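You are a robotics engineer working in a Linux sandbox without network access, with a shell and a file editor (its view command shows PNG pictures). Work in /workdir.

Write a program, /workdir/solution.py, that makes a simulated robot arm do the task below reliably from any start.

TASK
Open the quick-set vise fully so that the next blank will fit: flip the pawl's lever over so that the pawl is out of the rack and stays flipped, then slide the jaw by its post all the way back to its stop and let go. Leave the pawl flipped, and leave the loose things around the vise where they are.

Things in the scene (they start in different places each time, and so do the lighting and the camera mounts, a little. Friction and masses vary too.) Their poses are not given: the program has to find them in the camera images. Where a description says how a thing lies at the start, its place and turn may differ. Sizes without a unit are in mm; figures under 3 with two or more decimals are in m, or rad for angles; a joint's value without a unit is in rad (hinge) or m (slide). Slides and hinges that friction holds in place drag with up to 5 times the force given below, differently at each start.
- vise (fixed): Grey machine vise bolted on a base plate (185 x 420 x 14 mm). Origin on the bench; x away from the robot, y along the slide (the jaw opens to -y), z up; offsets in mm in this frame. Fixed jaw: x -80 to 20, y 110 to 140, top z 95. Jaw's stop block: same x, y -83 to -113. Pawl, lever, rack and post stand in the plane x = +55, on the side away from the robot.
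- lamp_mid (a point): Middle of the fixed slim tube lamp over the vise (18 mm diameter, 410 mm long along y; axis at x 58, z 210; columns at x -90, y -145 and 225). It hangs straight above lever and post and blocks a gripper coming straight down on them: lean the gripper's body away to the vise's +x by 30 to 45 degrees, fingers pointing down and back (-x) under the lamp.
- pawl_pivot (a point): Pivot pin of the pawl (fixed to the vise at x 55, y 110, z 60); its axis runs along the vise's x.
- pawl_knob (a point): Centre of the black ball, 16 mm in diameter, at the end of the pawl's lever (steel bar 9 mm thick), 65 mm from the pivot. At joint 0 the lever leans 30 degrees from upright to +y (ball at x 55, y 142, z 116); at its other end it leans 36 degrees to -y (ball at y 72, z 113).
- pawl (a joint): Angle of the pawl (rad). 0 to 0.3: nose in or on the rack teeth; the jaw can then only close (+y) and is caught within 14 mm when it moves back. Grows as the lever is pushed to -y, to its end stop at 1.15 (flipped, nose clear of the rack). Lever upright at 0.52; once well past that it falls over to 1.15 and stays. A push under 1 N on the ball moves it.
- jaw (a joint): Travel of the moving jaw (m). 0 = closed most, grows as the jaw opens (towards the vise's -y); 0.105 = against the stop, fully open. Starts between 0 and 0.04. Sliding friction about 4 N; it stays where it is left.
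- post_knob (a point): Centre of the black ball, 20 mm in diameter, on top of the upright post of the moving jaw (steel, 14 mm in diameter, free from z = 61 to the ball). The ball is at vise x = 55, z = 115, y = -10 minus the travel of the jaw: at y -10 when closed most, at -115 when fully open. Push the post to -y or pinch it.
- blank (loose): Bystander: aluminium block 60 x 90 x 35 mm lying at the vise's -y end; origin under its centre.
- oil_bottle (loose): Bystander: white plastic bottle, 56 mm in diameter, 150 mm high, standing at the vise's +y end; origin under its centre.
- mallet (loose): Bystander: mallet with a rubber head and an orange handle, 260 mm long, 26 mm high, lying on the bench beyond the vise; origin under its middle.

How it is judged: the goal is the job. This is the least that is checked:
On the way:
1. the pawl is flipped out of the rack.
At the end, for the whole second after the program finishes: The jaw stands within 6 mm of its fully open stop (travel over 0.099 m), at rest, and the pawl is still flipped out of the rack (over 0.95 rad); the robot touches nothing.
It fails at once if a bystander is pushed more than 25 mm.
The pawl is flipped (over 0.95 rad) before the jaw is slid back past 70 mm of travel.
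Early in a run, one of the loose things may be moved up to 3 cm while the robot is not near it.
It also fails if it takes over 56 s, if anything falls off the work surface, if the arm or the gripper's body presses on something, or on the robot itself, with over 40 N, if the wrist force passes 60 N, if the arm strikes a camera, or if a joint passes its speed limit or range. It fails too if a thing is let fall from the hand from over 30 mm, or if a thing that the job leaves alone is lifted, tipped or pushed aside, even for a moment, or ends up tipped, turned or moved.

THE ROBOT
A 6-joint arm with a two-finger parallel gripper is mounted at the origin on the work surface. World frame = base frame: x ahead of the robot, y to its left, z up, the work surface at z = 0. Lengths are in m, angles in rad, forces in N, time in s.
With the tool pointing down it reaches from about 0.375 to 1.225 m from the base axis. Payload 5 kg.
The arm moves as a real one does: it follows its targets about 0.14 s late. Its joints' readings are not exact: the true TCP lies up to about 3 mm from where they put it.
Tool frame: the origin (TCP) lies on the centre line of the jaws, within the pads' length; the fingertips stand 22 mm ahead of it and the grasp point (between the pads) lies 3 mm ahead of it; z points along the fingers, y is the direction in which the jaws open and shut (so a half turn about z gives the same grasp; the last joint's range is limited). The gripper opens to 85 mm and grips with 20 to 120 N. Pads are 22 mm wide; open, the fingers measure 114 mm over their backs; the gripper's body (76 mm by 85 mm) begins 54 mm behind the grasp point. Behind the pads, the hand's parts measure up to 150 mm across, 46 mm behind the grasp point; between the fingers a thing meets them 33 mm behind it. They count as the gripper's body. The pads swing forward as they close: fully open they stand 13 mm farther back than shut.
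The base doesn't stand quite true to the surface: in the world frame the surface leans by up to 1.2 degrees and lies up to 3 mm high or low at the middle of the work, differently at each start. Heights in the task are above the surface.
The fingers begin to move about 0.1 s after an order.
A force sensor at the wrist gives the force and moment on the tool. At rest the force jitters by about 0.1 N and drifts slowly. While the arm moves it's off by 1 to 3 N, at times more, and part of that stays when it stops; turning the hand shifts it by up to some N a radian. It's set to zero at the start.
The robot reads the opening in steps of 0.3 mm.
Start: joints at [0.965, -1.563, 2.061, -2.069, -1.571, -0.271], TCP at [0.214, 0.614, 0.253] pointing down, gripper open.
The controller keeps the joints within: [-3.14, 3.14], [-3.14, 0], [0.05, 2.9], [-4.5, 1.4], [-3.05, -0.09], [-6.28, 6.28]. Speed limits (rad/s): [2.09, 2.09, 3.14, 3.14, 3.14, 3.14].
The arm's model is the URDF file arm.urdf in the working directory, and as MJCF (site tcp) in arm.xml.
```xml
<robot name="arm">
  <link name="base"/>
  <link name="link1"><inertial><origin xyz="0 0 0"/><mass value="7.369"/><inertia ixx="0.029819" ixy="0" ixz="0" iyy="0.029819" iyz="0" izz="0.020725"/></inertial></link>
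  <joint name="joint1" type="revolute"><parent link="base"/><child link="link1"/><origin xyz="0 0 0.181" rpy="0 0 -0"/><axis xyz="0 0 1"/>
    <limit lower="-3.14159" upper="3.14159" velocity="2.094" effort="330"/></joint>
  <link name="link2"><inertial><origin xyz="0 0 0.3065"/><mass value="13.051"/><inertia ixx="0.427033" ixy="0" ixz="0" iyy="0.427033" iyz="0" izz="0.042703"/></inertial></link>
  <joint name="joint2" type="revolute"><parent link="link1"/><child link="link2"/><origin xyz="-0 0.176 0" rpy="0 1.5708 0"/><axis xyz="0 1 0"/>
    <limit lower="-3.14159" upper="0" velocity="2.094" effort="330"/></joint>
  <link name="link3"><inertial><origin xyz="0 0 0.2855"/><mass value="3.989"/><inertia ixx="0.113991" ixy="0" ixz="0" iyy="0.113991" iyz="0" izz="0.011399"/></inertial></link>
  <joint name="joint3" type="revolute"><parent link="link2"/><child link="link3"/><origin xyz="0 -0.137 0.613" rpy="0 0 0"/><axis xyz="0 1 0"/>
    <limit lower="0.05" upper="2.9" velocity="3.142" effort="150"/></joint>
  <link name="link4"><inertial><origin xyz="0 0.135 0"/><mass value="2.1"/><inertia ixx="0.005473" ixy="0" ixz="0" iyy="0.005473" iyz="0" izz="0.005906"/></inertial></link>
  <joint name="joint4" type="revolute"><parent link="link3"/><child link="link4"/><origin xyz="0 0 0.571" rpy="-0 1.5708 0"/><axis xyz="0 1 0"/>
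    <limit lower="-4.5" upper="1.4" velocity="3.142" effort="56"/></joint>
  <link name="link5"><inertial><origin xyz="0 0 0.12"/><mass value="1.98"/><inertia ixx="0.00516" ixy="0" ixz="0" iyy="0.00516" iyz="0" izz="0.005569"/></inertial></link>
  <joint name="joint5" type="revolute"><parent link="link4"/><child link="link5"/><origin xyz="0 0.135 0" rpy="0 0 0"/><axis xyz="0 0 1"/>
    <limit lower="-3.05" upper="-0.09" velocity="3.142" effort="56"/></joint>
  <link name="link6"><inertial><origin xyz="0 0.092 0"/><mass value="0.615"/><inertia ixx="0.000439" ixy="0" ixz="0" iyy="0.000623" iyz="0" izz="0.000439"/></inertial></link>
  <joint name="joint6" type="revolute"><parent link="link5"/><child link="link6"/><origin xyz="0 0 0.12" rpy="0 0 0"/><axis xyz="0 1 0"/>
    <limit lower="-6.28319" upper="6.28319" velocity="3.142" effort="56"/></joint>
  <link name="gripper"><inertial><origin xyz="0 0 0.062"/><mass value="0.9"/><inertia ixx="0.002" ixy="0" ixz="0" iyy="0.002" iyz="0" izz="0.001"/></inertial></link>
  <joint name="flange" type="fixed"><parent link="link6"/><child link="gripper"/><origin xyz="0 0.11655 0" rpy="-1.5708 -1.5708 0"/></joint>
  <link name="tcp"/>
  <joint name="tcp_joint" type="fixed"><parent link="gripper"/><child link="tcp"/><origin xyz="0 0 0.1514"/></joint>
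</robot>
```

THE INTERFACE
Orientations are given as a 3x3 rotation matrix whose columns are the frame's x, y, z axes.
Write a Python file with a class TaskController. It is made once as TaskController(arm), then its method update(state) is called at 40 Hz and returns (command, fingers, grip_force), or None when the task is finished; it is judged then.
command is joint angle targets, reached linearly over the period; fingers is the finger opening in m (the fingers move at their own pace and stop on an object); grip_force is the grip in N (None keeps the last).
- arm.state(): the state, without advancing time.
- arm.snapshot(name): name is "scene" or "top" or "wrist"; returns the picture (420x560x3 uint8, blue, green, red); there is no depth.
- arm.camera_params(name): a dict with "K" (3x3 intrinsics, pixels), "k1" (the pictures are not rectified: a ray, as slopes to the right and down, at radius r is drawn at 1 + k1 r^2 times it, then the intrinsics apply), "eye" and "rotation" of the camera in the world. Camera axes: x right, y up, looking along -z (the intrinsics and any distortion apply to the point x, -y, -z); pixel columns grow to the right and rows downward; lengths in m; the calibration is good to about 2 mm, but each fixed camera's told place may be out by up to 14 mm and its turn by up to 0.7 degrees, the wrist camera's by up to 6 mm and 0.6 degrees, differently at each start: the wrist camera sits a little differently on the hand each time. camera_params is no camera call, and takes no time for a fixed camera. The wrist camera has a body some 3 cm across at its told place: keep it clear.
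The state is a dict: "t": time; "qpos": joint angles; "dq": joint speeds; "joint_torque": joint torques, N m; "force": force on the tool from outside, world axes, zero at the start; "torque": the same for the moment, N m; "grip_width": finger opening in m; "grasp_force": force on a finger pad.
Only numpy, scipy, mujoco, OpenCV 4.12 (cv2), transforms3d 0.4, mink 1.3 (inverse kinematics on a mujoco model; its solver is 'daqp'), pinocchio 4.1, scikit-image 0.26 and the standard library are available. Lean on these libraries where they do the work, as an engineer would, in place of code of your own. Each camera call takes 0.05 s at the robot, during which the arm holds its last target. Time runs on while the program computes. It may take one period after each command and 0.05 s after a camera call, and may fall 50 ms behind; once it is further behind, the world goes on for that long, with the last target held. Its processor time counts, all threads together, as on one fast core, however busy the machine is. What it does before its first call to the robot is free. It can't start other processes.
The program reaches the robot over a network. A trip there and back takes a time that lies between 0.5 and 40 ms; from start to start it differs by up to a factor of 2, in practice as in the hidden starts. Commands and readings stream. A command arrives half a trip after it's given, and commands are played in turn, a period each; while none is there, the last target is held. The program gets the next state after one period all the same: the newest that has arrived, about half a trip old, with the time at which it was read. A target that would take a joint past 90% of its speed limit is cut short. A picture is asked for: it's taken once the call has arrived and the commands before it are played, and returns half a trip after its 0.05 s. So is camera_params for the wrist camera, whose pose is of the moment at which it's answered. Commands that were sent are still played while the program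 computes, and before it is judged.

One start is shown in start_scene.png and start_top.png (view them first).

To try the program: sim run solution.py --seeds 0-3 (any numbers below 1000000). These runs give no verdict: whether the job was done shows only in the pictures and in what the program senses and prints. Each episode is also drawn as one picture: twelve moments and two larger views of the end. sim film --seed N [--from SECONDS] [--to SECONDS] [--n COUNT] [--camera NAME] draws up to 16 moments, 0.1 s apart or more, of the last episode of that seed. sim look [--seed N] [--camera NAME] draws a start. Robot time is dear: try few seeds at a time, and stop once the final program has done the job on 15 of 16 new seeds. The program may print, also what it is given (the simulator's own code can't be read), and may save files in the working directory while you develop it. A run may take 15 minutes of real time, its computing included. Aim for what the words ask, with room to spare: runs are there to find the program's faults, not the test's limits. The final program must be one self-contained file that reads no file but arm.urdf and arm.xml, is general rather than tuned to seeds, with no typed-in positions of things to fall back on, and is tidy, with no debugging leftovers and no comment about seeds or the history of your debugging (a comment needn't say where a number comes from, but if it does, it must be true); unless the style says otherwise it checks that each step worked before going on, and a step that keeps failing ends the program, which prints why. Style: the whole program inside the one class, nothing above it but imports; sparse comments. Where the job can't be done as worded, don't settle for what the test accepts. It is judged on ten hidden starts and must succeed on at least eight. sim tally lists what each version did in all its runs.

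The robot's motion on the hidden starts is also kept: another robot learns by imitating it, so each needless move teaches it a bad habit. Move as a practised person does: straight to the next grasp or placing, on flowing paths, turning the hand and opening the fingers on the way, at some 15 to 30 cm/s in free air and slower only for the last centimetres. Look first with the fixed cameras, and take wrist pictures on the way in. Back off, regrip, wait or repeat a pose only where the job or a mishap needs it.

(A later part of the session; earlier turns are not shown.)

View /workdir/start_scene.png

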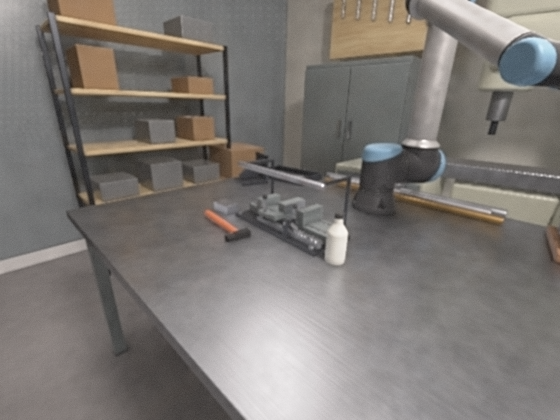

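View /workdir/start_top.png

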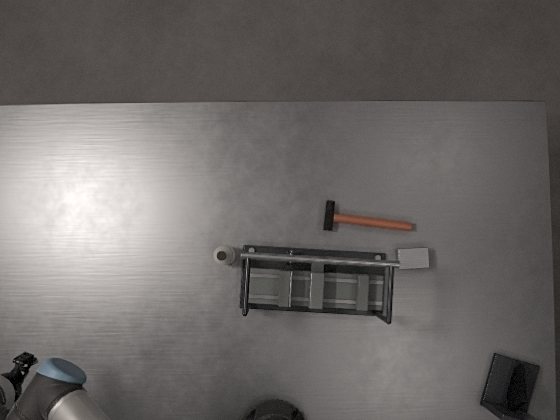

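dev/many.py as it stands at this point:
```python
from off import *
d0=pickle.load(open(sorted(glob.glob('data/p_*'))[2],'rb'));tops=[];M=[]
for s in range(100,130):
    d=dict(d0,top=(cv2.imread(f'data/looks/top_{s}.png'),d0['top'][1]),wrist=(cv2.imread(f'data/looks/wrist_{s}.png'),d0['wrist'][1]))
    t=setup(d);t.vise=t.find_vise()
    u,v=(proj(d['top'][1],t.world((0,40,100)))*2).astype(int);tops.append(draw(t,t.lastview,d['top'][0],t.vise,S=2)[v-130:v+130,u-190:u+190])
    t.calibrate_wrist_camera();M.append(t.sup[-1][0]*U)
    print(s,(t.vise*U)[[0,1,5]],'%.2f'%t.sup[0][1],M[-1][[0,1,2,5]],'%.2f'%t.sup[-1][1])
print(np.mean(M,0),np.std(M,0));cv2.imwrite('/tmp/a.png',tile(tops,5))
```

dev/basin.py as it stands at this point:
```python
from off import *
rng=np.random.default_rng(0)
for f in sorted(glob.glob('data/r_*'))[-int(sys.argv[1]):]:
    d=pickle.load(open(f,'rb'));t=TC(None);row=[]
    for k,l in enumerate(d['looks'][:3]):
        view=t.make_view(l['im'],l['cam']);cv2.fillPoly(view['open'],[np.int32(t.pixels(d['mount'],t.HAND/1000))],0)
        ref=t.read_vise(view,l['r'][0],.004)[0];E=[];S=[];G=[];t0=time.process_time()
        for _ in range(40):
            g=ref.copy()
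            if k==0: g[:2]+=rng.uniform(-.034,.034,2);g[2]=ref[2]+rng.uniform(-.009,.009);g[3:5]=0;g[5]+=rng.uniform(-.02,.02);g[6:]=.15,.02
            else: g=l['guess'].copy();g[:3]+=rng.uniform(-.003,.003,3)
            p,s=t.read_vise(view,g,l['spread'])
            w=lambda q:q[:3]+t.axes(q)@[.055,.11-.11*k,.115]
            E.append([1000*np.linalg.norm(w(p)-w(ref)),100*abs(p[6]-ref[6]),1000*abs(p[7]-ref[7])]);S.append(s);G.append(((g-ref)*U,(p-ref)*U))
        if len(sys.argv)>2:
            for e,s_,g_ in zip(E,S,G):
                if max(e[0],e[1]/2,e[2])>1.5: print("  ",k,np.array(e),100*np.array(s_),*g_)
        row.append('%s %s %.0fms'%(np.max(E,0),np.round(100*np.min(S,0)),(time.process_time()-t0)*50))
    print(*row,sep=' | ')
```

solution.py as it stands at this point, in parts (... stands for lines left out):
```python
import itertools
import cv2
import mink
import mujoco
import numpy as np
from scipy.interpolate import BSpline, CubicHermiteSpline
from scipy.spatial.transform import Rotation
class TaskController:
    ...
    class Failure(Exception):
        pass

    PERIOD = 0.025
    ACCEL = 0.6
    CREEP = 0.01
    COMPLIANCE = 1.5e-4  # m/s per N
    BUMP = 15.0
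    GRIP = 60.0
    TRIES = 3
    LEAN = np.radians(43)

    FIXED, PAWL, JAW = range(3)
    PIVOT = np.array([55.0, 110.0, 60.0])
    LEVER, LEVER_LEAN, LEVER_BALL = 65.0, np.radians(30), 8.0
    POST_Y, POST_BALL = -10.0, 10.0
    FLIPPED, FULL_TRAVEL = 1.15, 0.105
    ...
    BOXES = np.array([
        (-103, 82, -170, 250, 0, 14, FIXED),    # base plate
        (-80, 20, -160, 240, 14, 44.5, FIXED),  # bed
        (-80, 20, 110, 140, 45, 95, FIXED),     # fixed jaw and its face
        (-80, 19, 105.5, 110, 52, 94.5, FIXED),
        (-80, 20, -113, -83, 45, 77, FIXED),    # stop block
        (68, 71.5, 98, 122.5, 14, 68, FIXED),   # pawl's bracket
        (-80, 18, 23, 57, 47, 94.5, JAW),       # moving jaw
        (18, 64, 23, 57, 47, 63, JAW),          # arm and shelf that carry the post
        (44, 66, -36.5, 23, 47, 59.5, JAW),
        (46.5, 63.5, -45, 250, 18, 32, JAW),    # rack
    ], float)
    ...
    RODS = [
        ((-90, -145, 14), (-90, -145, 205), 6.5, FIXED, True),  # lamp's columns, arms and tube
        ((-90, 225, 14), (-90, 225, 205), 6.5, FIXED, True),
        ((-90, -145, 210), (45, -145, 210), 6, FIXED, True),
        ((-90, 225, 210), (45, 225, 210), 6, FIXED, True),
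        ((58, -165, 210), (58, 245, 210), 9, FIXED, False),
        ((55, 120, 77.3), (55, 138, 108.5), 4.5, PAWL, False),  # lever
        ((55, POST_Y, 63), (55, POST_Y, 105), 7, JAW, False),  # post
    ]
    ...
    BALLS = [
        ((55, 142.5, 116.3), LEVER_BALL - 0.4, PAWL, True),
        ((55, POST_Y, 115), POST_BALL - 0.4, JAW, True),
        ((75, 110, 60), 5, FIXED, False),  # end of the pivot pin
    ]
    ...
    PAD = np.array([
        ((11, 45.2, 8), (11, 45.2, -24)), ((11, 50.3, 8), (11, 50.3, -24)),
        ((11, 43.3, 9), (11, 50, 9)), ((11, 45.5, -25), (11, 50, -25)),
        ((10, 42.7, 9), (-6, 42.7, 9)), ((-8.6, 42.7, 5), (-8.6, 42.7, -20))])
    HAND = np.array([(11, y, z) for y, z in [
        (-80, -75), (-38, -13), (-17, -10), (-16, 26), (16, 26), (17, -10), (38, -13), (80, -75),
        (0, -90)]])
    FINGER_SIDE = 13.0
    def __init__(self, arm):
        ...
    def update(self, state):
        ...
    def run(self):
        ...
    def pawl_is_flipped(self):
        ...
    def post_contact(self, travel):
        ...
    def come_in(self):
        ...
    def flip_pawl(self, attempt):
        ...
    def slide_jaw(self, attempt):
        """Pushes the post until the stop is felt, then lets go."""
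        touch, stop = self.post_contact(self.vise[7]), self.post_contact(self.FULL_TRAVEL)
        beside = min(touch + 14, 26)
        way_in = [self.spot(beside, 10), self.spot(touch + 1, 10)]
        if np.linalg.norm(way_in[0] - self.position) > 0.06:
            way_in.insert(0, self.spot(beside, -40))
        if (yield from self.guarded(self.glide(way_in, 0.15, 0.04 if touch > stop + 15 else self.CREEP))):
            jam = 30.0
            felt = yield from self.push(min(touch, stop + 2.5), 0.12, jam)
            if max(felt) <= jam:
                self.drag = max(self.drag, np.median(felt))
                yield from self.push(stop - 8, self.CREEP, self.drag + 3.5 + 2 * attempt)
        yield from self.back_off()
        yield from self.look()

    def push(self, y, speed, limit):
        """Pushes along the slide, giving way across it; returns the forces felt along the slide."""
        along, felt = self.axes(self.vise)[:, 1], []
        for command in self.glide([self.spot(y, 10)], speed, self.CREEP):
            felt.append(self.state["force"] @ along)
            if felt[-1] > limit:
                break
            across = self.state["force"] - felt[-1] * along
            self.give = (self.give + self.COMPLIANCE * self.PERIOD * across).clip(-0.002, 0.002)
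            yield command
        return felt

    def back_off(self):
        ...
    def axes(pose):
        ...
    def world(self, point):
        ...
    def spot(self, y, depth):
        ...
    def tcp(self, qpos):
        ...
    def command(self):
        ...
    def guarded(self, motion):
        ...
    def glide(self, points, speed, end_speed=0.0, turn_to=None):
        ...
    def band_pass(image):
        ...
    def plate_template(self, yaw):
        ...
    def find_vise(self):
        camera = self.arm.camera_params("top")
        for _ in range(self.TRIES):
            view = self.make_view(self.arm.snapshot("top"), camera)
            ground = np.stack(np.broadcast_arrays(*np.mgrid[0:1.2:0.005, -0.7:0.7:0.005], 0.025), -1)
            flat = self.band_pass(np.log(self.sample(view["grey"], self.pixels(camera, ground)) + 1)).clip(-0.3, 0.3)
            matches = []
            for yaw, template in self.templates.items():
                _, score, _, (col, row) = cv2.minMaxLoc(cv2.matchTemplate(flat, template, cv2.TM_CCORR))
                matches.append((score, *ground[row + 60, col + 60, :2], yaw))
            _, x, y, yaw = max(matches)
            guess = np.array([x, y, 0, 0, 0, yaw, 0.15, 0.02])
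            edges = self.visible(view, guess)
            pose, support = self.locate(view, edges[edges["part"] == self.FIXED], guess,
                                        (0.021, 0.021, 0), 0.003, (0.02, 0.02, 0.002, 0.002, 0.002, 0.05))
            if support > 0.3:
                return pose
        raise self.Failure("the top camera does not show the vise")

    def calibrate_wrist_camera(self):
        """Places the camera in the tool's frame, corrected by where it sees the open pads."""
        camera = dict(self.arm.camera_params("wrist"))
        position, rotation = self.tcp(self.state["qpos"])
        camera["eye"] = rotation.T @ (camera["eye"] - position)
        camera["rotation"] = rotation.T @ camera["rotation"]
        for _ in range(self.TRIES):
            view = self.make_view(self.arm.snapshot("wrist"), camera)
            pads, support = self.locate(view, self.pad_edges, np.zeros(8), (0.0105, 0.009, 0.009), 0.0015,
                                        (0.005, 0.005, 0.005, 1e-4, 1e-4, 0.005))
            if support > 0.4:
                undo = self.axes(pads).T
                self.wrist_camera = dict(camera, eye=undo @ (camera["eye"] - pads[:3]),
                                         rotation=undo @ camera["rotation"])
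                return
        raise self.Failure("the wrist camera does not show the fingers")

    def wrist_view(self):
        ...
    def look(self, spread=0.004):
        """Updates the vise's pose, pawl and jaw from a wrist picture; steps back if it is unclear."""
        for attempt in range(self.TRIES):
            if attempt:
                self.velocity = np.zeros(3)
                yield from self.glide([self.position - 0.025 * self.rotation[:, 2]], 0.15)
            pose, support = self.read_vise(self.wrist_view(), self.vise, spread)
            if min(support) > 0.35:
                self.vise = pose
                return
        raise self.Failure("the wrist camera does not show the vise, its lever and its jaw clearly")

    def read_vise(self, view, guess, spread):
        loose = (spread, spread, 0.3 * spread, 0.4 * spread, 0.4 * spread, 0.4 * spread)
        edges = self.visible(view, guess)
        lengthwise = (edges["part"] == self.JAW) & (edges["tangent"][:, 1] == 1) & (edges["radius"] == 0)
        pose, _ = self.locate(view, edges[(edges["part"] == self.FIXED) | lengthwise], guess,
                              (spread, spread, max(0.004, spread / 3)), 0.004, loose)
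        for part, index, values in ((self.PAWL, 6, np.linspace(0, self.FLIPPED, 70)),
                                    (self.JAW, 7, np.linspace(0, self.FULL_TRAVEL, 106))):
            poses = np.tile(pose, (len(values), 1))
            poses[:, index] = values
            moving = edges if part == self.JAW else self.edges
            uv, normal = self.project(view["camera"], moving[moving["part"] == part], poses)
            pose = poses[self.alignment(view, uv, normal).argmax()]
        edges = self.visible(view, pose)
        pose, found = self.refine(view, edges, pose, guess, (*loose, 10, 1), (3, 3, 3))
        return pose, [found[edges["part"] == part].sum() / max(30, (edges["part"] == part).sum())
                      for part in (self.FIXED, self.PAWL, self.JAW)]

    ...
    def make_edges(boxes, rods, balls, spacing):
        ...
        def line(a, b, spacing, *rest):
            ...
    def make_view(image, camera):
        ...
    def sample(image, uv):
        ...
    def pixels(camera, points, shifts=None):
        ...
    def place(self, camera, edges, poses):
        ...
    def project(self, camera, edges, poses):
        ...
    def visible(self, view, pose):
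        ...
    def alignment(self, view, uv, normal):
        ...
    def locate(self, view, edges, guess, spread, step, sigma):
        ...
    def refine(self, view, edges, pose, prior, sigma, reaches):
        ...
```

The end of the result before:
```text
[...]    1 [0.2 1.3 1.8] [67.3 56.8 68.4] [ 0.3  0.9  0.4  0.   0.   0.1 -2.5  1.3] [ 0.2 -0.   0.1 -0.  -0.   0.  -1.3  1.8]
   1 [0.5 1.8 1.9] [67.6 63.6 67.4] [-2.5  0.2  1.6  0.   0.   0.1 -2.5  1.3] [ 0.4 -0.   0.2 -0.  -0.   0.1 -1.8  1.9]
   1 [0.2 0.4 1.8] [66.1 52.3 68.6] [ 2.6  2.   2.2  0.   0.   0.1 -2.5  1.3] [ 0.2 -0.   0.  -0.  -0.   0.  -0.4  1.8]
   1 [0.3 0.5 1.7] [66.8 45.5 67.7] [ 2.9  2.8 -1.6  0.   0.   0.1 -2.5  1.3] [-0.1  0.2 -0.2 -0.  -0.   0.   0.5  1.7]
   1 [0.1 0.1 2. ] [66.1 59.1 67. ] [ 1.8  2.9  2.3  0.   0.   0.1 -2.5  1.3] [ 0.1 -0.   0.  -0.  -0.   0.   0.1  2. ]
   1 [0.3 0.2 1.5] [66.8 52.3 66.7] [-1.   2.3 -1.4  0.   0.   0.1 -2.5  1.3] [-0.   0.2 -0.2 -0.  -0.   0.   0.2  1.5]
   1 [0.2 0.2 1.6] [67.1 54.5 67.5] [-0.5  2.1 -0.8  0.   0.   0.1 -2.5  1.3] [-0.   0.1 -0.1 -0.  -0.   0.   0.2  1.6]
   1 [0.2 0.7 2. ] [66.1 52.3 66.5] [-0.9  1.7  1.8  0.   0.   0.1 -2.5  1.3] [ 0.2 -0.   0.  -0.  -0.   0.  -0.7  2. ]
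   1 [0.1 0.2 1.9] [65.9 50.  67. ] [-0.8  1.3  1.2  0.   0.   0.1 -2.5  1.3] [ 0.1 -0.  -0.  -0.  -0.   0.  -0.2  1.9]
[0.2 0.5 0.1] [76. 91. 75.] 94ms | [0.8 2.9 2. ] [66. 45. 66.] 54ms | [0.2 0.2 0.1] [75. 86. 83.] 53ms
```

```bash
cd /workdir; python3 - <<'E'
s=open('solution.py').read()
def rep(a,b):
    global s
    assert s.count(a)==1,a
    s=s.replace(a,b)
rep("if min(support) > 0.35:","if min(support) > self.SUPPORT:")
rep("if support > 0.3:","if support > self.SUPPORT:")
rep("if support > 0.4:","if support > self.SUPPORT:")
rep("    TRIES = 3\n","    TRIES = 3\n    SUPPORT = 0.45  # share of a model's edges that a picture must show\n")
rep('''            flat = self.band_pass(np.log(self.sample(view["grey"], self.pixels(camera, ground)) + 1)).clip(-0.3, 0.3)
''','''            flat = self.sample(view["grey"], self.pixels(camera, ground))
            flat = self.band_pass(np.log(flat + 1)).clip(-0.3, 0.3)
''')
rep('''        camera = self.arm.camera_params("top")
        for _ in range(self.TRIES):
            view = self.make_view(self.arm.snapshot("top"), camera)
            ground = np.stack(np.broadcast_arrays(*np.mgrid[0:1.2:0.005, -0.7:0.7:0.005], 0.025), -1)
''','''        """Sweeps the template over the top picture, then fits the edges that never move."""
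        camera = self.arm.camera_params("top")
        ground = np.stack(np.broadcast_arrays(*np.mgrid[0:1.2:0.005, -0.7:0.7:0.005], 0.025), -1)
        for _ in range(self.TRIES):
            view = self.make_view(self.arm.snapshot("top"), camera)
''')
rep("guess = np.array([x, y, 0, 0, 0, yaw, 0.15, 0.02])","guess = np.array([x, y, 0, 0, 0, yaw, 0, 0])")
rep('''    def read_vise(self, view, guess, spread):
''','''    def read_vise(self, view, guess, spread):
        """Fits the frame, then the pawl and the jaw, then all together; gives each part's support."""
''')
rep("            jam = 30.0\n","")
rep("0.12, jam)","0.12, self.JAM)");rep("<= jam","<= self.JAM")
rep("    BUMP = 15.0\n","    BUMP, JAM = 15.0, 32.0\n")
rep('''    def push(self, y, speed, limit):
        """Pushes along the slide, giving way across it; returns the forces felt along the slide."""''','''    def push(self, y, speed, limit):
        """Pushes along the slide with up to `limit`, giving way across it; returns the forces felt."""''')
open('solution.py','w').write(s)
E
cat solution.py; awk 'length>110' solution.py; cd dev; python3 many.py | awk '{printf "%s ",$0; if(NR%2==0)print ""}'; python3 basin.py 7
```

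```text
import itertools

import cv2
import mink
import mujoco
import numpy as np
from scipy.interpolate import BSpline, CubicHermiteSpline
from scipy.spatial.transform import Rotation


class TaskController:
    """Flips the pawl's lever and pushes the jaw open with the side of the shut fingers.

    A pose of the vise is [x, y, z, roll, pitch, yaw, pawl angle, jaw travel], in m and rad.
    Shapes and waypoints are in mm in the vise's frame.
    """

    class Failure(Exception):
        pass

    PERIOD = 0.025
    ACCEL = 0.6
    CREEP = 0.01
    COMPLIANCE = 1.5e-4  # m/s per N
    BUMP, JAM = 15.0, 32.0
    GRIP = 60.0
    TRIES = 3
    SUPPORT = 0.45  # share of a model's edges that a picture must show
    LEAN = np.radians(43)

    FIXED, PAWL, JAW = range(3)
    PIVOT = np.array([55.0, 110.0, 60.0])
    LEVER, LEVER_LEAN, LEVER_BALL = 65.0, np.radians(30), 8.0
    POST_Y, POST_BALL = -10.0, 10.0
    FLIPPED, FULL_TRAVEL = 1.15, 0.105

    # x0, x1, y0, y1, z0, z1, part
    BOXES = np.array([
        (-103, 82, -170, 250, 0, 14, FIXED),    # base plate
        (-80, 20, -160, 240, 14, 44.5, FIXED),  # bed
        (-80, 20, 110, 140, 45, 95, FIXED),     # fixed jaw and its face
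        (-80, 19, 105.5, 110, 52, 94.5, FIXED),
        (-80, 20, -113, -83, 45, 77, FIXED),    # stop block
        (68, 71.5, 98, 122.5, 14, 68, FIXED),   # pawl's bracket
        (-80, 18, 23, 57, 47, 94.5, JAW),       # moving jaw
        (18, 64, 23, 57, 47, 63, JAW),          # arm and shelf that carry the post
        (44, 66, -36.5, 23, 47, 59.5, JAW),
        (46.5, 63.5, -45, 250, 18, 32, JAW),    # rack
    ], float)
    # from, to, radius, part, darker than its surroundings
    RODS = [
        ((-90, -145, 14), (-90, -145, 205), 6.5, FIXED, True),  # lamp's columns, arms and tube
        ((-90, 225, 14), (-90, 225, 205), 6.5, FIXED, True),
        ((-90, -145, 210), (45, -145, 210), 6, FIXED, True),
        ((-90, 225, 210), (45, 225, 210), 6, FIXED, True),
        ((58, -165, 210), (58, 245, 210), 9, FIXED, False),
        ((55, 120, 77.3), (55, 138, 108.5), 4.5, PAWL, False),  # lever
        ((55, POST_Y, 63), (55, POST_Y, 105), 7, JAW, False),  # post
    ]
    # centre, radius as seen (the balls' rims shine), part, dark
    BALLS = [
        ((55, 142.5, 116.3), LEVER_BALL - 0.4, PAWL, True),
        ((55, POST_Y, 115), POST_BALL - 0.4, JAW, True),
        ((75, 110, 60), 5, FIXED, False),  # end of the pivot pin
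    ]
    # In the tool's frame: edges of one open pad, and the outline of the shut hand in the wrist view.
    PAD = np.array([
        ((11, 45.2, 8), (11, 45.2, -24)), ((11, 50.3, 8), (11, 50.3, -24)),
        ((11, 43.3, 9), (11, 50, 9)), ((11, 45.5, -25), (11, 50, -25)),
        ((10, 42.7, 9), (-6, 42.7, 9)), ((-8.6, 42.7, 5), (-8.6, 42.7, -20))])
    HAND = np.array([(11, y, z) for y, z in [
        (-80, -75), (-38, -13), (-17, -10), (-16, 26), (16, 26), (17, -10), (38, -13), (80, -75),
        (0, -90)]])
    FINGER_SIDE = 13.0

    def __init__(self, arm):
        cv2.setNumThreads(1)
        self.arm = arm
        self.model = mujoco.MjModel.from_xml_path("arm.xml")
        self.commanded = mink.Configuration(self.model)
        self.measured = mink.Configuration(self.model)
        self.reach = mink.FrameTask("tcp", "site", 1.0, 0.5)
        self.edges = self.make_edges(self.BOXES, self.RODS, self.BALLS, 7.0)
        pads = [(*(ends * (1, side, 1)), 0, self.FIXED, False) for ends in self.PAD for side in (1, -1)]
        self.pad_edges = self.make_edges([], pads, [], 2.0)
        self.templates = {yaw: self.plate_template(yaw) for yaw in np.radians(np.arange(-78, 79, 3))}
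        self.velocity, self.give, self.drag = np.zeros(3), np.zeros(3), 4.0
        self.script = self.run()

    def update(self, state):
        self.state = state
        try:
            return next(self.script, None)
        except self.Failure as why:
            print("Stopped:", why)
            return None

    # The job

    def run(self):
        self.commanded.update(self.state["qpos"])
        self.position, self.rotation = self.tcp(self.state["qpos"])
        self.vise = self.find_vise()
        self.calibrate_wrist_camera()

        yield from self.come_in()
        for attempt in range(self.TRIES):
            if not self.pawl_is_flipped():
                yield from self.flip_pawl(attempt)
            if self.pawl_is_flipped():
                yield from self.slide_jaw(attempt)
            if self.pawl_is_flipped() and self.vise[7] > self.FULL_TRAVEL - 0.003:
                print("Done: pawl at %.2f rad, jaw at %.1f mm." % (self.vise[6], 1000 * self.vise[7]))
                return
        raise self.Failure("the jaw did not reach its stop" if self.pawl_is_flipped()
                           else "the pawl did not stay flipped")

    def pawl_is_flipped(self):
        return self.vise[6] > self.FLIPPED - 0.12

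    def post_contact(self, travel):
        """The y of the fingers when their side meets the post's ball."""
        return self.POST_Y + self.POST_BALL + self.FINGER_SIDE - 1000 * travel

    def come_in(self):
        """Swings round the end of the lamp to the lever's side, leaning and shutting the hand."""
        s, c = np.sin(self.LEAN), np.cos(self.LEAN)
        leaned = self.axes(self.vise) @ np.array([[c, 0, -s], [0, -1, 0], [-s, 0, -c]])
        path = [self.world((230, 310, 330)), self.spot(180, -160)]
        if not (yield from self.guarded(self.glide(path, 0.29, 0.15, turn_to=leaned))):
            raise self.Failure("the hand met something on its way to the vise")
        yield from self.look(spread=0.036)

    def flip_pawl(self, attempt):
        """Sweeps the lever past upright, then skims over its ball towards the post."""
        ball = self.PIVOT[1] + self.LEVER * np.sin(self.LEVER_LEAN - self.vise[6])
        start = max(ball, self.PIVOT[1] + 10) + self.LEVER_BALL + self.FINGER_SIDE + 10
        end = max(20, self.post_contact(self.vise[7]) + 18)
        way_in = [self.spot(start + 2, -45), self.spot(start, 8), self.spot(start - 20, 8)]
        sweep = [self.spot(117 - 7 * attempt, 8), self.spot(101, -24), self.spot(50, -24), self.spot(end, -16)]
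        motion = itertools.chain(self.glide(way_in, 0.24, 0.09), self.glide(sweep, 0.15, 0.08))
        if not (yield from self.guarded(motion)):
            yield from self.back_off()
        yield from self.look()

    def slide_jaw(self, attempt):
        """Pushes the post until the stop is felt, then lets go."""
        touch, stop = self.post_contact(self.vise[7]), self.post_contact(self.FULL_TRAVEL)
        beside = min(touch + 14, 26)
        way_in = [self.spot(beside, 10), self.spot(touch + 1, 10)]
        if np.linalg.norm(way_in[0] - self.position) > 0.06:
            way_in.insert(0, self.spot(beside, -40))
        if (yield from self.guarded(self.glide(way_in, 0.15, 0.04 if touch > stop + 15 else self.CREEP))):
            felt = yield from self.push(min(touch, stop + 2.5), 0.12, self.JAM)
            if max(felt) <= self.JAM:
                self.drag = max(self.drag, np.median(felt))
                yield from self.push(stop - 8, self.CREEP, self.drag + 3.5 + 2 * attempt)
        yield from self.back_off()
        yield from self.look()

    def push(self, y, speed, limit):
        """Pushes along the slide with up to `limit`, giving way across it; returns the forces felt."""
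        along, felt = self.axes(self.vise)[:, 1], []
        for command in self.glide([self.spot(y, 10)], speed, self.CREEP):
            felt.append(self.state["force"] @ along)
            if felt[-1] > limit:
                break
            across = self.state["force"] - felt[-1] * along
            self.give = (self.give + self.COMPLIANCE * self.PERIOD * across).clip(-0.002, 0.002)
            yield command
        return felt

    def back_off(self):
        """Eases away from what the fingers press on and draws them out from under the lamp."""
        away, out = self.axes(self.vise)[:, 1], -self.rotation[:, 2]
        self.position = self.tcp(self.state["qpos"])[0] + 0.001 * away
        self.velocity, self.give = 0.03 * away, np.zeros(3)
        yield from self.glide([self.position + 0.01 * away, self.position + 0.025 * away + 0.09 * out], 0.2)

    # Motion

    @staticmethod
    def axes(pose):
        return Rotation.from_euler("xyz", pose[..., 3:6]).as_matrix()

    def world(self, point):
        return self.vise[:3] + self.axes(self.vise) @ np.asarray(point) / 1000

    def spot(self, y, depth):
        """TCP for fingers aimed just under the balls, their tips `depth` past the lever's plane."""
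        ahead = depth - 22
        return self.world((55 - ahead * np.sin(self.LEAN), y, 109 - ahead * np.cos(self.LEAN)))

    def tcp(self, qpos):
        self.measured.update(qpos)
        frame = self.measured.get_transform_frame_to_world("tcp", "site")
        return frame.translation(), frame.rotation().as_matrix()

    def command(self):
        self.reach.set_target(mink.SE3.from_rotation_and_translation(
            mink.SO3.from_matrix(self.rotation), self.position + self.give))
        for _ in range(2):
            step = mink.solve_ik(self.commanded, [self.reach], 1.0, "daqp", 1e-8)
            self.commanded.integrate_inplace(step, 1.0)
        return self.commanded.q, 0.0, self.GRIP

    def guarded(self, motion):
        """Plays a motion meant to meet no resistance; False if it is cut short by a bump."""
        for command in motion:
            if np.linalg.norm(self.state["force"]) > self.BUMP:
                return False
            yield command
        return True

    def glide(self, points, speed, end_speed=0.0, turn_to=None):
        """Commands along a spline that carries on from the present motion."""
        start_speed = np.linalg.norm(self.velocity)
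        lead = min(0.15 * start_speed, 0.4 * np.linalg.norm(points[0] - self.position))
        controls = [self.position, *points]
        if start_speed > 0:
            controls.insert(1, self.position + self.velocity / start_speed * lead)
        degree = min(2, len(controls) - 1)
        knots = np.pad(np.linspace(0, 1, len(controls) - degree + 1), degree, "edge")
        curve = BSpline(knots, np.array(controls), degree)(np.linspace(0, 1, 300))
        ds = np.linalg.norm(np.diff(curve, axis=0), axis=1)
        s = np.r_[0, np.cumsum(ds)]
        heading = np.gradient(curve, s, axis=0)
        bend = np.linalg.norm(np.gradient(heading, s, axis=0), axis=1)

        v2 = np.minimum(speed ** 2, self.ACCEL / (bend + 1e-9))
        v2[0], v2[-1] = start_speed ** 2, min(v2[-1], end_speed ** 2)
        v = np.sqrt((v2 + 2 * self.ACCEL * np.abs(s[:, None] - s)).min(axis=1))
        t = np.r_[0, np.cumsum(2 * ds / (v[1:] + v[:-1]))]

        first = self.rotation
        turn = np.zeros(3) if turn_to is None else Rotation.from_matrix(turn_to @ first.T).as_rotvec()
        for now in np.linspace(0, t[-1], max(1, round(t[-1] / self.PERIOD)) + 1)[1:]:
            self.position = np.array([np.interp(now, t, axis) for axis in curve.T])
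            share = min(1.0, now / (0.92 * t[-1]))
            self.rotation = Rotation.from_rotvec(turn * share ** 2 * (3 - 2 * share)).as_matrix() @ first
            yield self.command()
        self.velocity = heading[-1] * v[-1]

    # Finding the vise

    @staticmethod
    def band_pass(image):
        image = cv2.GaussianBlur(image, (0, 0), 1)
        return image - cv2.GaussianBlur(image, (0, 0), 4)

    def plate_template(self, yaw):
        """The dark plate and the light bed from above, 5 mm a pixel, about the vise's origin."""
        u, v = np.mgrid[-60:61, -60:61] * 5.0
        x, y = np.cos(yaw) * u + np.sin(yaw) * v, np.cos(yaw) * v - np.sin(yaw) * u
        plate = (x > -103) & (x < 82) & (y > -170) & (y < 250)
        bed = (x > -80) & (x < 20) & (y > -150) & (y < 230)
        template = self.band_pass(np.float32(bed) - np.float32(plate))
        return template / (template ** 2).sum()

    def find_vise(self):
        """Sweeps the template over the top picture, then fits the edges that never move."""
        camera = self.arm.camera_params("top")
        ground = np.stack(np.broadcast_arrays(*np.mgrid[0:1.2:0.005, -0.7:0.7:0.005], 0.025), -1)
        for _ in range(self.TRIES):
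            view = self.make_view(self.arm.snapshot("top"), camera)
            flat = self.sample(view["grey"], self.pixels(camera, ground))
            flat = self.band_pass(np.log(flat + 1)).clip(-0.3, 0.3)
            matches = []
            for yaw, template in self.templates.items():
                _, score, _, (col, row) = cv2.minMaxLoc(cv2.matchTemplate(flat, template, cv2.TM_CCORR))
                matches.append((score, *ground[row + 60, col + 60, :2], yaw))
            _, x, y, yaw = max(matches)
            guess = np.array([x, y, 0, 0, 0, yaw, 0, 0])
            edges = self.visible(view, guess)
            pose, support = self.locate(view, edges[edges["part"] == self.FIXED], guess,
                                        (0.021, 0.021, 0), 0.003, (0.02, 0.02, 0.002, 0.002, 0.002, 0.05))
            if support > self.SUPPORT:
                return pose
        raise self.Failure("the top camera does not show the vise")

    def calibrate_wrist_camera(self):
        """Places the camera in the tool's frame, corrected by where it sees the open pads."""
        camera = dict(self.arm.camera_params("wrist"))
        position, rotation = self.tcp(self.state["qpos"])
        camera["eye"] = rotation.T @ (camera["eye"] - position)
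        camera["rotation"] = rotation.T @ camera["rotation"]
        for _ in range(self.TRIES):
            view = self.make_view(self.arm.snapshot("wrist"), camera)
            pads, support = self.locate(view, self.pad_edges, np.zeros(8), (0.0105, 0.009, 0.009), 0.0015,
                                        (0.005, 0.005, 0.005, 1e-4, 1e-4, 0.005))
            if support > self.SUPPORT:
                undo = self.axes(pads).T
                self.wrist_camera = dict(camera, eye=undo @ (camera["eye"] - pads[:3]),
                                         rotation=undo @ camera["rotation"])
                return
        raise self.Failure("the wrist camera does not show the fingers")

    def wrist_view(self):
        """A wrist picture with the camera's pose at the moment it was taken."""
        before, image, after = self.state, self.arm.snapshot("wrist"), self.arm.state()
        joints = CubicHermiteSpline(*([state[key] for state in (before, after)] for key in ("t", "qpos", "dq")))
        position, rotation = self.tcp(joints(max(before["t"], after["t"] - 0.05)))
        mount = self.wrist_camera
        view = self.make_view(image, dict(mount, eye=position + rotation @ mount["eye"],
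                                          rotation=rotation @ mount["rotation"]))
        cv2.fillPoly(view["open"], [np.int32(self.pixels(mount, self.HAND / 1000))], 0)
        return view

    def look(self, spread=0.004):
        """Updates the vise's pose, pawl and jaw from a wrist picture; steps back if it is unclear."""
        for attempt in range(self.TRIES):
            if attempt:
                self.velocity = np.zeros(3)
                yield from self.glide([self.position - 0.025 * self.rotation[:, 2]], 0.15)
            pose, support = self.read_vise(self.wrist_view(), self.vise, spread)
            if min(support) > self.SUPPORT:
                self.vise = pose
                return
        raise self.Failure("the wrist camera does not show the vise, its lever and its jaw clearly")

    def read_vise(self, view, guess, spread):
        """Fits the frame, then the pawl and the jaw, then all together; gives each part's support."""
        loose = (spread, spread, 0.3 * spread, 0.4 * spread, 0.4 * spread, 0.4 * spread)
        edges = self.visible(view, guess)
        lengthwise = (edges["part"] == self.JAW) & (edges["tangent"][:, 1] == 1) & (edges["radius"] == 0)
        pose, _ = self.locate(view, edges[(edges["part"] == self.FIXED) | lengthwise], guess,
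                              (spread, spread, max(0.004, spread / 3)), 0.004, loose)
        for part, index, values in ((self.PAWL, 6, np.linspace(0, self.FLIPPED, 70)),
                                    (self.JAW, 7, np.linspace(0, self.FULL_TRAVEL, 106))):
            poses = np.tile(pose, (len(values), 1))
            poses[:, index] = values
            moving = edges if part == self.JAW else self.edges
            uv, normal = self.project(view["camera"], moving[moving["part"] == part], poses)
            pose = poses[self.alignment(view, uv, normal).argmax()]
        edges = self.visible(view, pose)
        pose, found = self.refine(view, edges, pose, guess, (*loose, 10, 1), (3, 3, 3))
        return pose, [found[edges["part"] == part].sum() / max(30, (edges["part"] == part).sum())
                      for part in (self.FIXED, self.PAWL, self.JAW)]

    # Fitting an edge model to a picture

    @staticmethod
    def make_edges(boxes, rods, balls, spacing):
        """Edge samples; those on round things lie `radius` to the side of `point`, as seen."""
        rows = []

        def line(a, b, spacing, *rest):
            length = np.linalg.norm(b - a)
            count = max(1, round(length / spacing))
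            rows.extend((a + (b - a) * (i + 0.5) / count, (b - a) / length, *rest) for i in range(count))

        for box in boxes:
            corners = np.array(list(itertools.product(*box[:6].reshape(3, 2))))
            for a, b in itertools.combinations(corners, 2):
                if (a != b).sum() == 1:
                    line(a, b, spacing * (2 if abs(a - b).max() > 200 else 1), 0, box[6], False)
        for a, b, radius, part, dark in rods:
            a, b = np.array(a, float), np.array(b, float)
            for ends in ((a, b), (b, a)) if radius else ((a, b),):
                line(*ends, min(2 * spacing, np.linalg.norm(b - a) / 10), radius, part, dark)
        for centre, radius, part, dark in balls:
            for angle in np.linspace(0, 2 * np.pi, 24 if dark else 8, endpoint=False):
                rows.append((centre, (0, np.cos(angle), np.sin(angle)), radius, part, dark))
        return np.array(rows, [("point", float, 3), ("tangent", float, 3), ("radius", float),
                               ("part", int), ("dark", bool)])

    @staticmethod
    def make_view(image, camera):
        grey = np.float32(cv2.cvtColor(image, cv2.COLOR_BGR2GRAY)) + 20
        smooth, level = cv2.GaussianBlur(grey, (0, 0), 0.8), 8 * cv2.blur(grey, (11, 11))
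        gx, gy = cv2.Sobel(smooth, -1, 1, 0) / level, cv2.Sobel(smooth, -1, 0, 1) / level
        # Doubled angles let edges of either sign be blurred together.
        doubled = np.dstack([gx * gx - gy * gy, 2 * gx * gy]) / (gx * gx + gy * gy + 0.03 ** 2)[..., None]
        return {"camera": camera, "grey": grey, "gradient": np.dstack([gx, gy]),
                "direction": cv2.GaussianBlur(doubled, (0, 0), 1.5),
                "open": np.pad(np.ones(np.subtract(grey.shape, 8), np.float32), 4)}

    @staticmethod
    def sample(image, uv):
        return cv2.remap(image, np.float32(uv), None, cv2.INTER_LINEAR)

    @staticmethod
    def pixels(camera, points, shifts=None):
        """Projects world points, each moved by each of `shifts` if these are given."""
        local = np.moveaxis((points - camera["eye"]) @ camera["rotation"], -1, 0)
        if shifts is not None:
            local = np.float32(local) + np.float32(shifts @ camera["rotation"]).T[..., None]
        depth = np.maximum(-local[2], 0.01)
        x, y = local[0] / depth, -local[1] / depth
        gain = 1 + float(camera["k1"]) * np.minimum(x * x + y * y, 2)
        (fx, _, cx), (_, fy, cy), _ = camera["K"].tolist()
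        return np.stack([fx * gain * x + cx, fy * gain * y + cy], -1)

    def place(self, camera, edges, poses):
        """World points and tangents of the edge samples, for each of several poses."""
        points = np.tile(edges["point"], (len(poses), 1, 1))
        tangents = np.tile(edges["tangent"], (len(poses), 1, 1))
        pawl = edges["part"] == self.PAWL
        swing = Rotation.from_rotvec(np.outer(poses[:, 6], (-1, 0, 0))).as_matrix()
        points[:, pawl] = (points[:, pawl] - self.PIVOT) @ swing + self.PIVOT
        tangents[:, pawl] = tangents[:, pawl] @ swing
        points[:, edges["part"] == self.JAW, 1] -= 1000 * poses[:, 7:]
        to_world = self.axes(poses).transpose(0, 2, 1)
        points, tangents = points @ to_world / 1000 + poses[:, None, :3], tangents @ to_world
        side = np.cross(tangents, points - camera["eye"])
        side /= np.linalg.norm(side, axis=-1, keepdims=True)
        return points + side * edges["radius"][:, None] / 1000, tangents

    def project(self, camera, edges, poses):
        """Pixels of the edge samples and their normals, which point out of round things."""
        points, tangents = self.place(camera, edges, poses)
        uv = self.pixels(camera, points)
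        along = self.pixels(camera, points + 1e-4 * tangents) - uv
        along /= np.linalg.norm(along, axis=-1, keepdims=True) + 1e-12
        return uv, along[..., ::-1] * (1, -1)

    def visible(self, view, pose):
        """The edge samples that are in the picture and behind none of the boxes."""
        points = self.place(view["camera"], self.edges, pose[None])[0][0]
        keep = self.sample(view["open"], self.pixels(view["camera"], points)[None])[0] > 0.5
        eye = 1000 * (view["camera"]["eye"] - pose[:3]) @ self.axes(pose)
        rays = 1000 * (points - pose[:3]) @ self.axes(pose) - eye
        for box in self.BOXES:
            bounds = box[:6].reshape(3, 2).T + [[0.3], [-0.3]]
            bounds[:, 1] -= 1000 * pose[7] * (box[6] == self.JAW)
            hits = (bounds[:, None] - eye) / rays
            enter, leave = hits.min(axis=0).max(axis=1), hits.max(axis=0).min(axis=1)
            keep &= (enter > leave) | (enter > 1)
        return self.edges[keep]

    def alignment(self, view, uv, normal):
        """How well the picture's edges run along the samples, one figure for each pose."""
        seen = self.sample(view["direction"], uv)
        nx, ny = np.float32(normal[..., 0]), np.float32(normal[..., 1])
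        return (seen[..., 0] * (nx * nx - ny * ny) + seen[..., 1] * 2 * nx * ny).mean(axis=-1)

    def locate(self, view, edges, guess, spread, step, sigma):
        """Searches a grid of shifts, refines the best few and returns the best pose and its support."""
        camera = view["camera"]
        shifts = np.array(list(itertools.product(*(np.arange(-r, r + step / 2, step) for r in spread))))
        few = edges[::max(1, len(edges) // 120)]
        points = self.place(camera, few, guess[None])[0]
        normal = self.project(camera, few, guess[None])[1]
        score = self.alignment(view, self.pixels(camera, points, shifts), normal)
        fits, worthwhile = [], max(0, 0.7 * score.max())
        while len(fits) < 3 and score.max() > worthwhile:
            shift = shifts[score.argmax()]
            score[np.linalg.norm(shifts - shift, axis=1) < 2.1 * step] = 0
            pose, found = self.refine(view, edges, guess + np.pad(shift, (0, 5)), guess,
                                      (*sigma, 1, 1), (6, 5, 4, 3, 2))
            fits.append((pose, found.mean()))
        return max(fits, key=lambda fit: fit[1], default=(guess, 0))

    def refine(self, view, edges, pose, prior, sigma, reaches):
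        """Robust Gauss-Newton onto the nearest edges; also tells which samples found one."""
        stiffness = 1 / np.square(sigma)
        uv, normal = self.project(view["camera"], edges, pose + np.eye(9, 8, -1) * 1e-5)
        jacobian = ((uv[1:] - uv[0]) * normal[0]).sum(axis=-1).T / 1e-5
        for reach in reaches:
            uv, normal = (a[0][:, None] for a in self.project(view["camera"], edges, pose[None]))
            offsets = np.arange(-reach, reach + 0.1, 0.5)
            gx, gy = cv2.split(self.sample(view["gradient"], uv + offsets[:, None] * normal))
            across = gx * normal[..., 0] + gy * normal[..., 1]
            across = np.where(edges["dark"][:, None], across, np.abs(across))
            strength = across * (across > 0.85 * np.hypot(gx, gy))
            peak = (strength >= np.roll(across, 1, 1)) & (strength >= np.roll(across, -1, 1))
            peak[:, [0, -1]] = False
            quality = peak * strength / (strength + 0.02) * (strength > 0.008)
            best = (quality * np.exp(-(offsets / reach) ** 2)).argmax(axis=1)
            error, quality = offsets[best], quality[np.arange(len(best)), best]
            change = np.zeros(8)
            for _ in range(3):
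                weighted = jacobian.T * quality / (1 + ((error - jacobian @ change) / (0.3 * reach)) ** 2)
                change = np.linalg.solve(weighted @ jacobian + np.diag(stiffness),
                                         weighted @ error + stiffness * (prior - pose))
            pose = pose + change
        return pose, (quality > 0) & (np.abs(error - jacobian @ change) < 0.6 * reach)
        sweep = [self.spot(117 - 7 * attempt, 8), self.spot(101, -24), self.spot(50, -24), self.spot(end, -16)]
        joints = CubicHermiteSpline(*([state[key] for state in (before, after)] for key in ("t", "qpos", "dq")))
100 [495.5  75.8   9.8] 0.67 [-6.  -0.5 -3.3  0.3] 0.98 101 [561.2 -73.6 -20.8] 0.64 [-4.6  0.7 -4.5 -0.2] 0.98 
102 [569.8 -74.5  -7.2] 0.65 [-0.1 -0.6  3.   0.1] 0.96 103 [ 474.9 -126.6    0. ] 0.65 [-4.6  2.8 -2.5  0.2] 0.97 
104 [559.2 -39.4  -8.6] 0.71 [-5.  -1.5 -4.   0.2] 0.98 105 [581.7  61.3  15.3] 0.70 [-1.2  5.4 -3.1 -0.3] 0.88 
106 [ 448.9 -154.8  -10.9] 0.72 [-1.7  0.9 -4.5 -0. ] 0.89 107 [488.5  82.   20.5] 0.74 [-2.4  1.7 -0.3 -0.4] 0.98 
108 [415.1  35.7 -21.1] 0.69 [-6.6 -0.5  0.5  0.3] 0.97 109 [527.2 -41.8  -8.6] 0.69 [-0.7  5.5 -3.2  0.4] 0.97 
110 [619.3  40.4   6.3] 0.75 [-5.5  0.2 -5.7  0.1] 0.95 111 [555.1 -79.2  24.8] 0.64 [-4.   1.3 -3.  -0.4] 0.89 
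112 [543.6  -4.7 -44.7] 0.76 [-1.2  3.6 -3.4  0. ] 0.88 113 [ 554.8 -187.1   19.9] 0.69 [ 3.   0.5 -2.5  0.2] 0.94 
114 [544.2  -8.9  11.1] 0.67 [-4.3  0.3  0.6  0.2] 0.82 115 [483.4 -39.9  27.4] 0.64 [-0.3 -0.2  3.8  0. ] 0.93 
116 [541.7  89.7   6.4] 0.62 [ 2.5 -3.1 -0.9  0.5] 0.93 117 [ 585.5 -181.9  -14.9] 0.69 [-0.3  0.3  3.2  0.3] 0.94 
118 [472.7  61.3 -13.9] 0.68 [-1.5 -2.  -0.2  0.3] 0.91 119 [560.7 -97.7 -13.3] 0.63 [-7.9  1.4 -5.6  0.4] 0.95 
120 [ 450.8 -161.    -7.7] 0.68 [-1.5 -2.8 -0.8  0.3] 0.97 121 [ 551.4 -101.6   14.8] 0.63 [ 1.5  3.8 -4.1 -0. ] 0.85 
122 [579.3 -63.2 -12.5] 0.70 [-4.2  1.1  1.1  0.3] 0.90 123 [ 461.8 -162.4  -19.5] 0.67 [-3.1 -0.5 -4.5  0. ] 0.88 
124 [638.  -40.3  -1.6] 0.74 [-6.1  0.6 -0.7 -0.3] 0.96 125 [ 500.8 -101.7  -41. ] 0.61 [-1.7  2.2 -3.1  0. ] 0.90 
126 [440.7 153.9  49.7] 0.78 [-3.6 -2.  -2.2 -0. ] 0.96 127 [ 522.  -124.3    9.2] 0.68 [-4.2 -1.5  0.  -0.2] 0.96 
128 [664.3  83.3   8.7] 0.70 [ 2.   3.4 -2.2  0.3] 0.97 129 [ 418.4 -194.6   -1.1] 0.69 [-4.6 -2.4 -0.4  0.1] 0.99 
[-2.6  0.6 -1.8 -0.   0.   0.1  0.   0. ] [2.8 2.2 2.5 0.  0.  0.2 0.  0. ] [0.3 0.4 0.1] [74. 89. 79.] 94ms | [0.1 0.1 0.1] [75. 83. 81.] 50ms | [0.2 0.1 0.2] [71. 82. 76.] 49ms
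[0.3 0.4 0.2] [78. 91. 80.] 93ms | [0.3 0.4 0.1] [70. 93. 84.] 49ms | [0.3 0.5 0.1] [72. 93. 86.] 54ms
[0.3 0.6 0.1] [82. 95. 79.] 92ms | [0.1 0.1 0.1] [73. 91. 81.] 50ms | [0.2 0.3 0.1] [76. 91. 82.] 57ms
[0.5 0.9 0.2] [80. 84. 72.] 95ms | [0.5 0.2 0.2] [70. 95. 71.] 54ms | [0.6 0.8 0.2] [74. 89. 78.] 57ms
[0.3 0.5 0.1] [83. 98. 83.] 94ms | [0.3 0.1 0.2] [74. 89. 81.] 50ms | [0.2 0.3 0.1] [75. 91. 87.] 52ms
[0.3 0.4 0.1] [77. 80. 75.] 90ms | [0.1 0.1 0.1] [73. 88. 79.] 51ms | [0.2 0.2 0.1] [73. 89. 76.] 54ms
[0.2 0.5 0.1] [76. 91. 75.] 88ms | [0.8 2.9 2. ] [66. 45. 66.] 51ms | [0.2 0.2 0.1] [75. 86. 83.] 51ms
```

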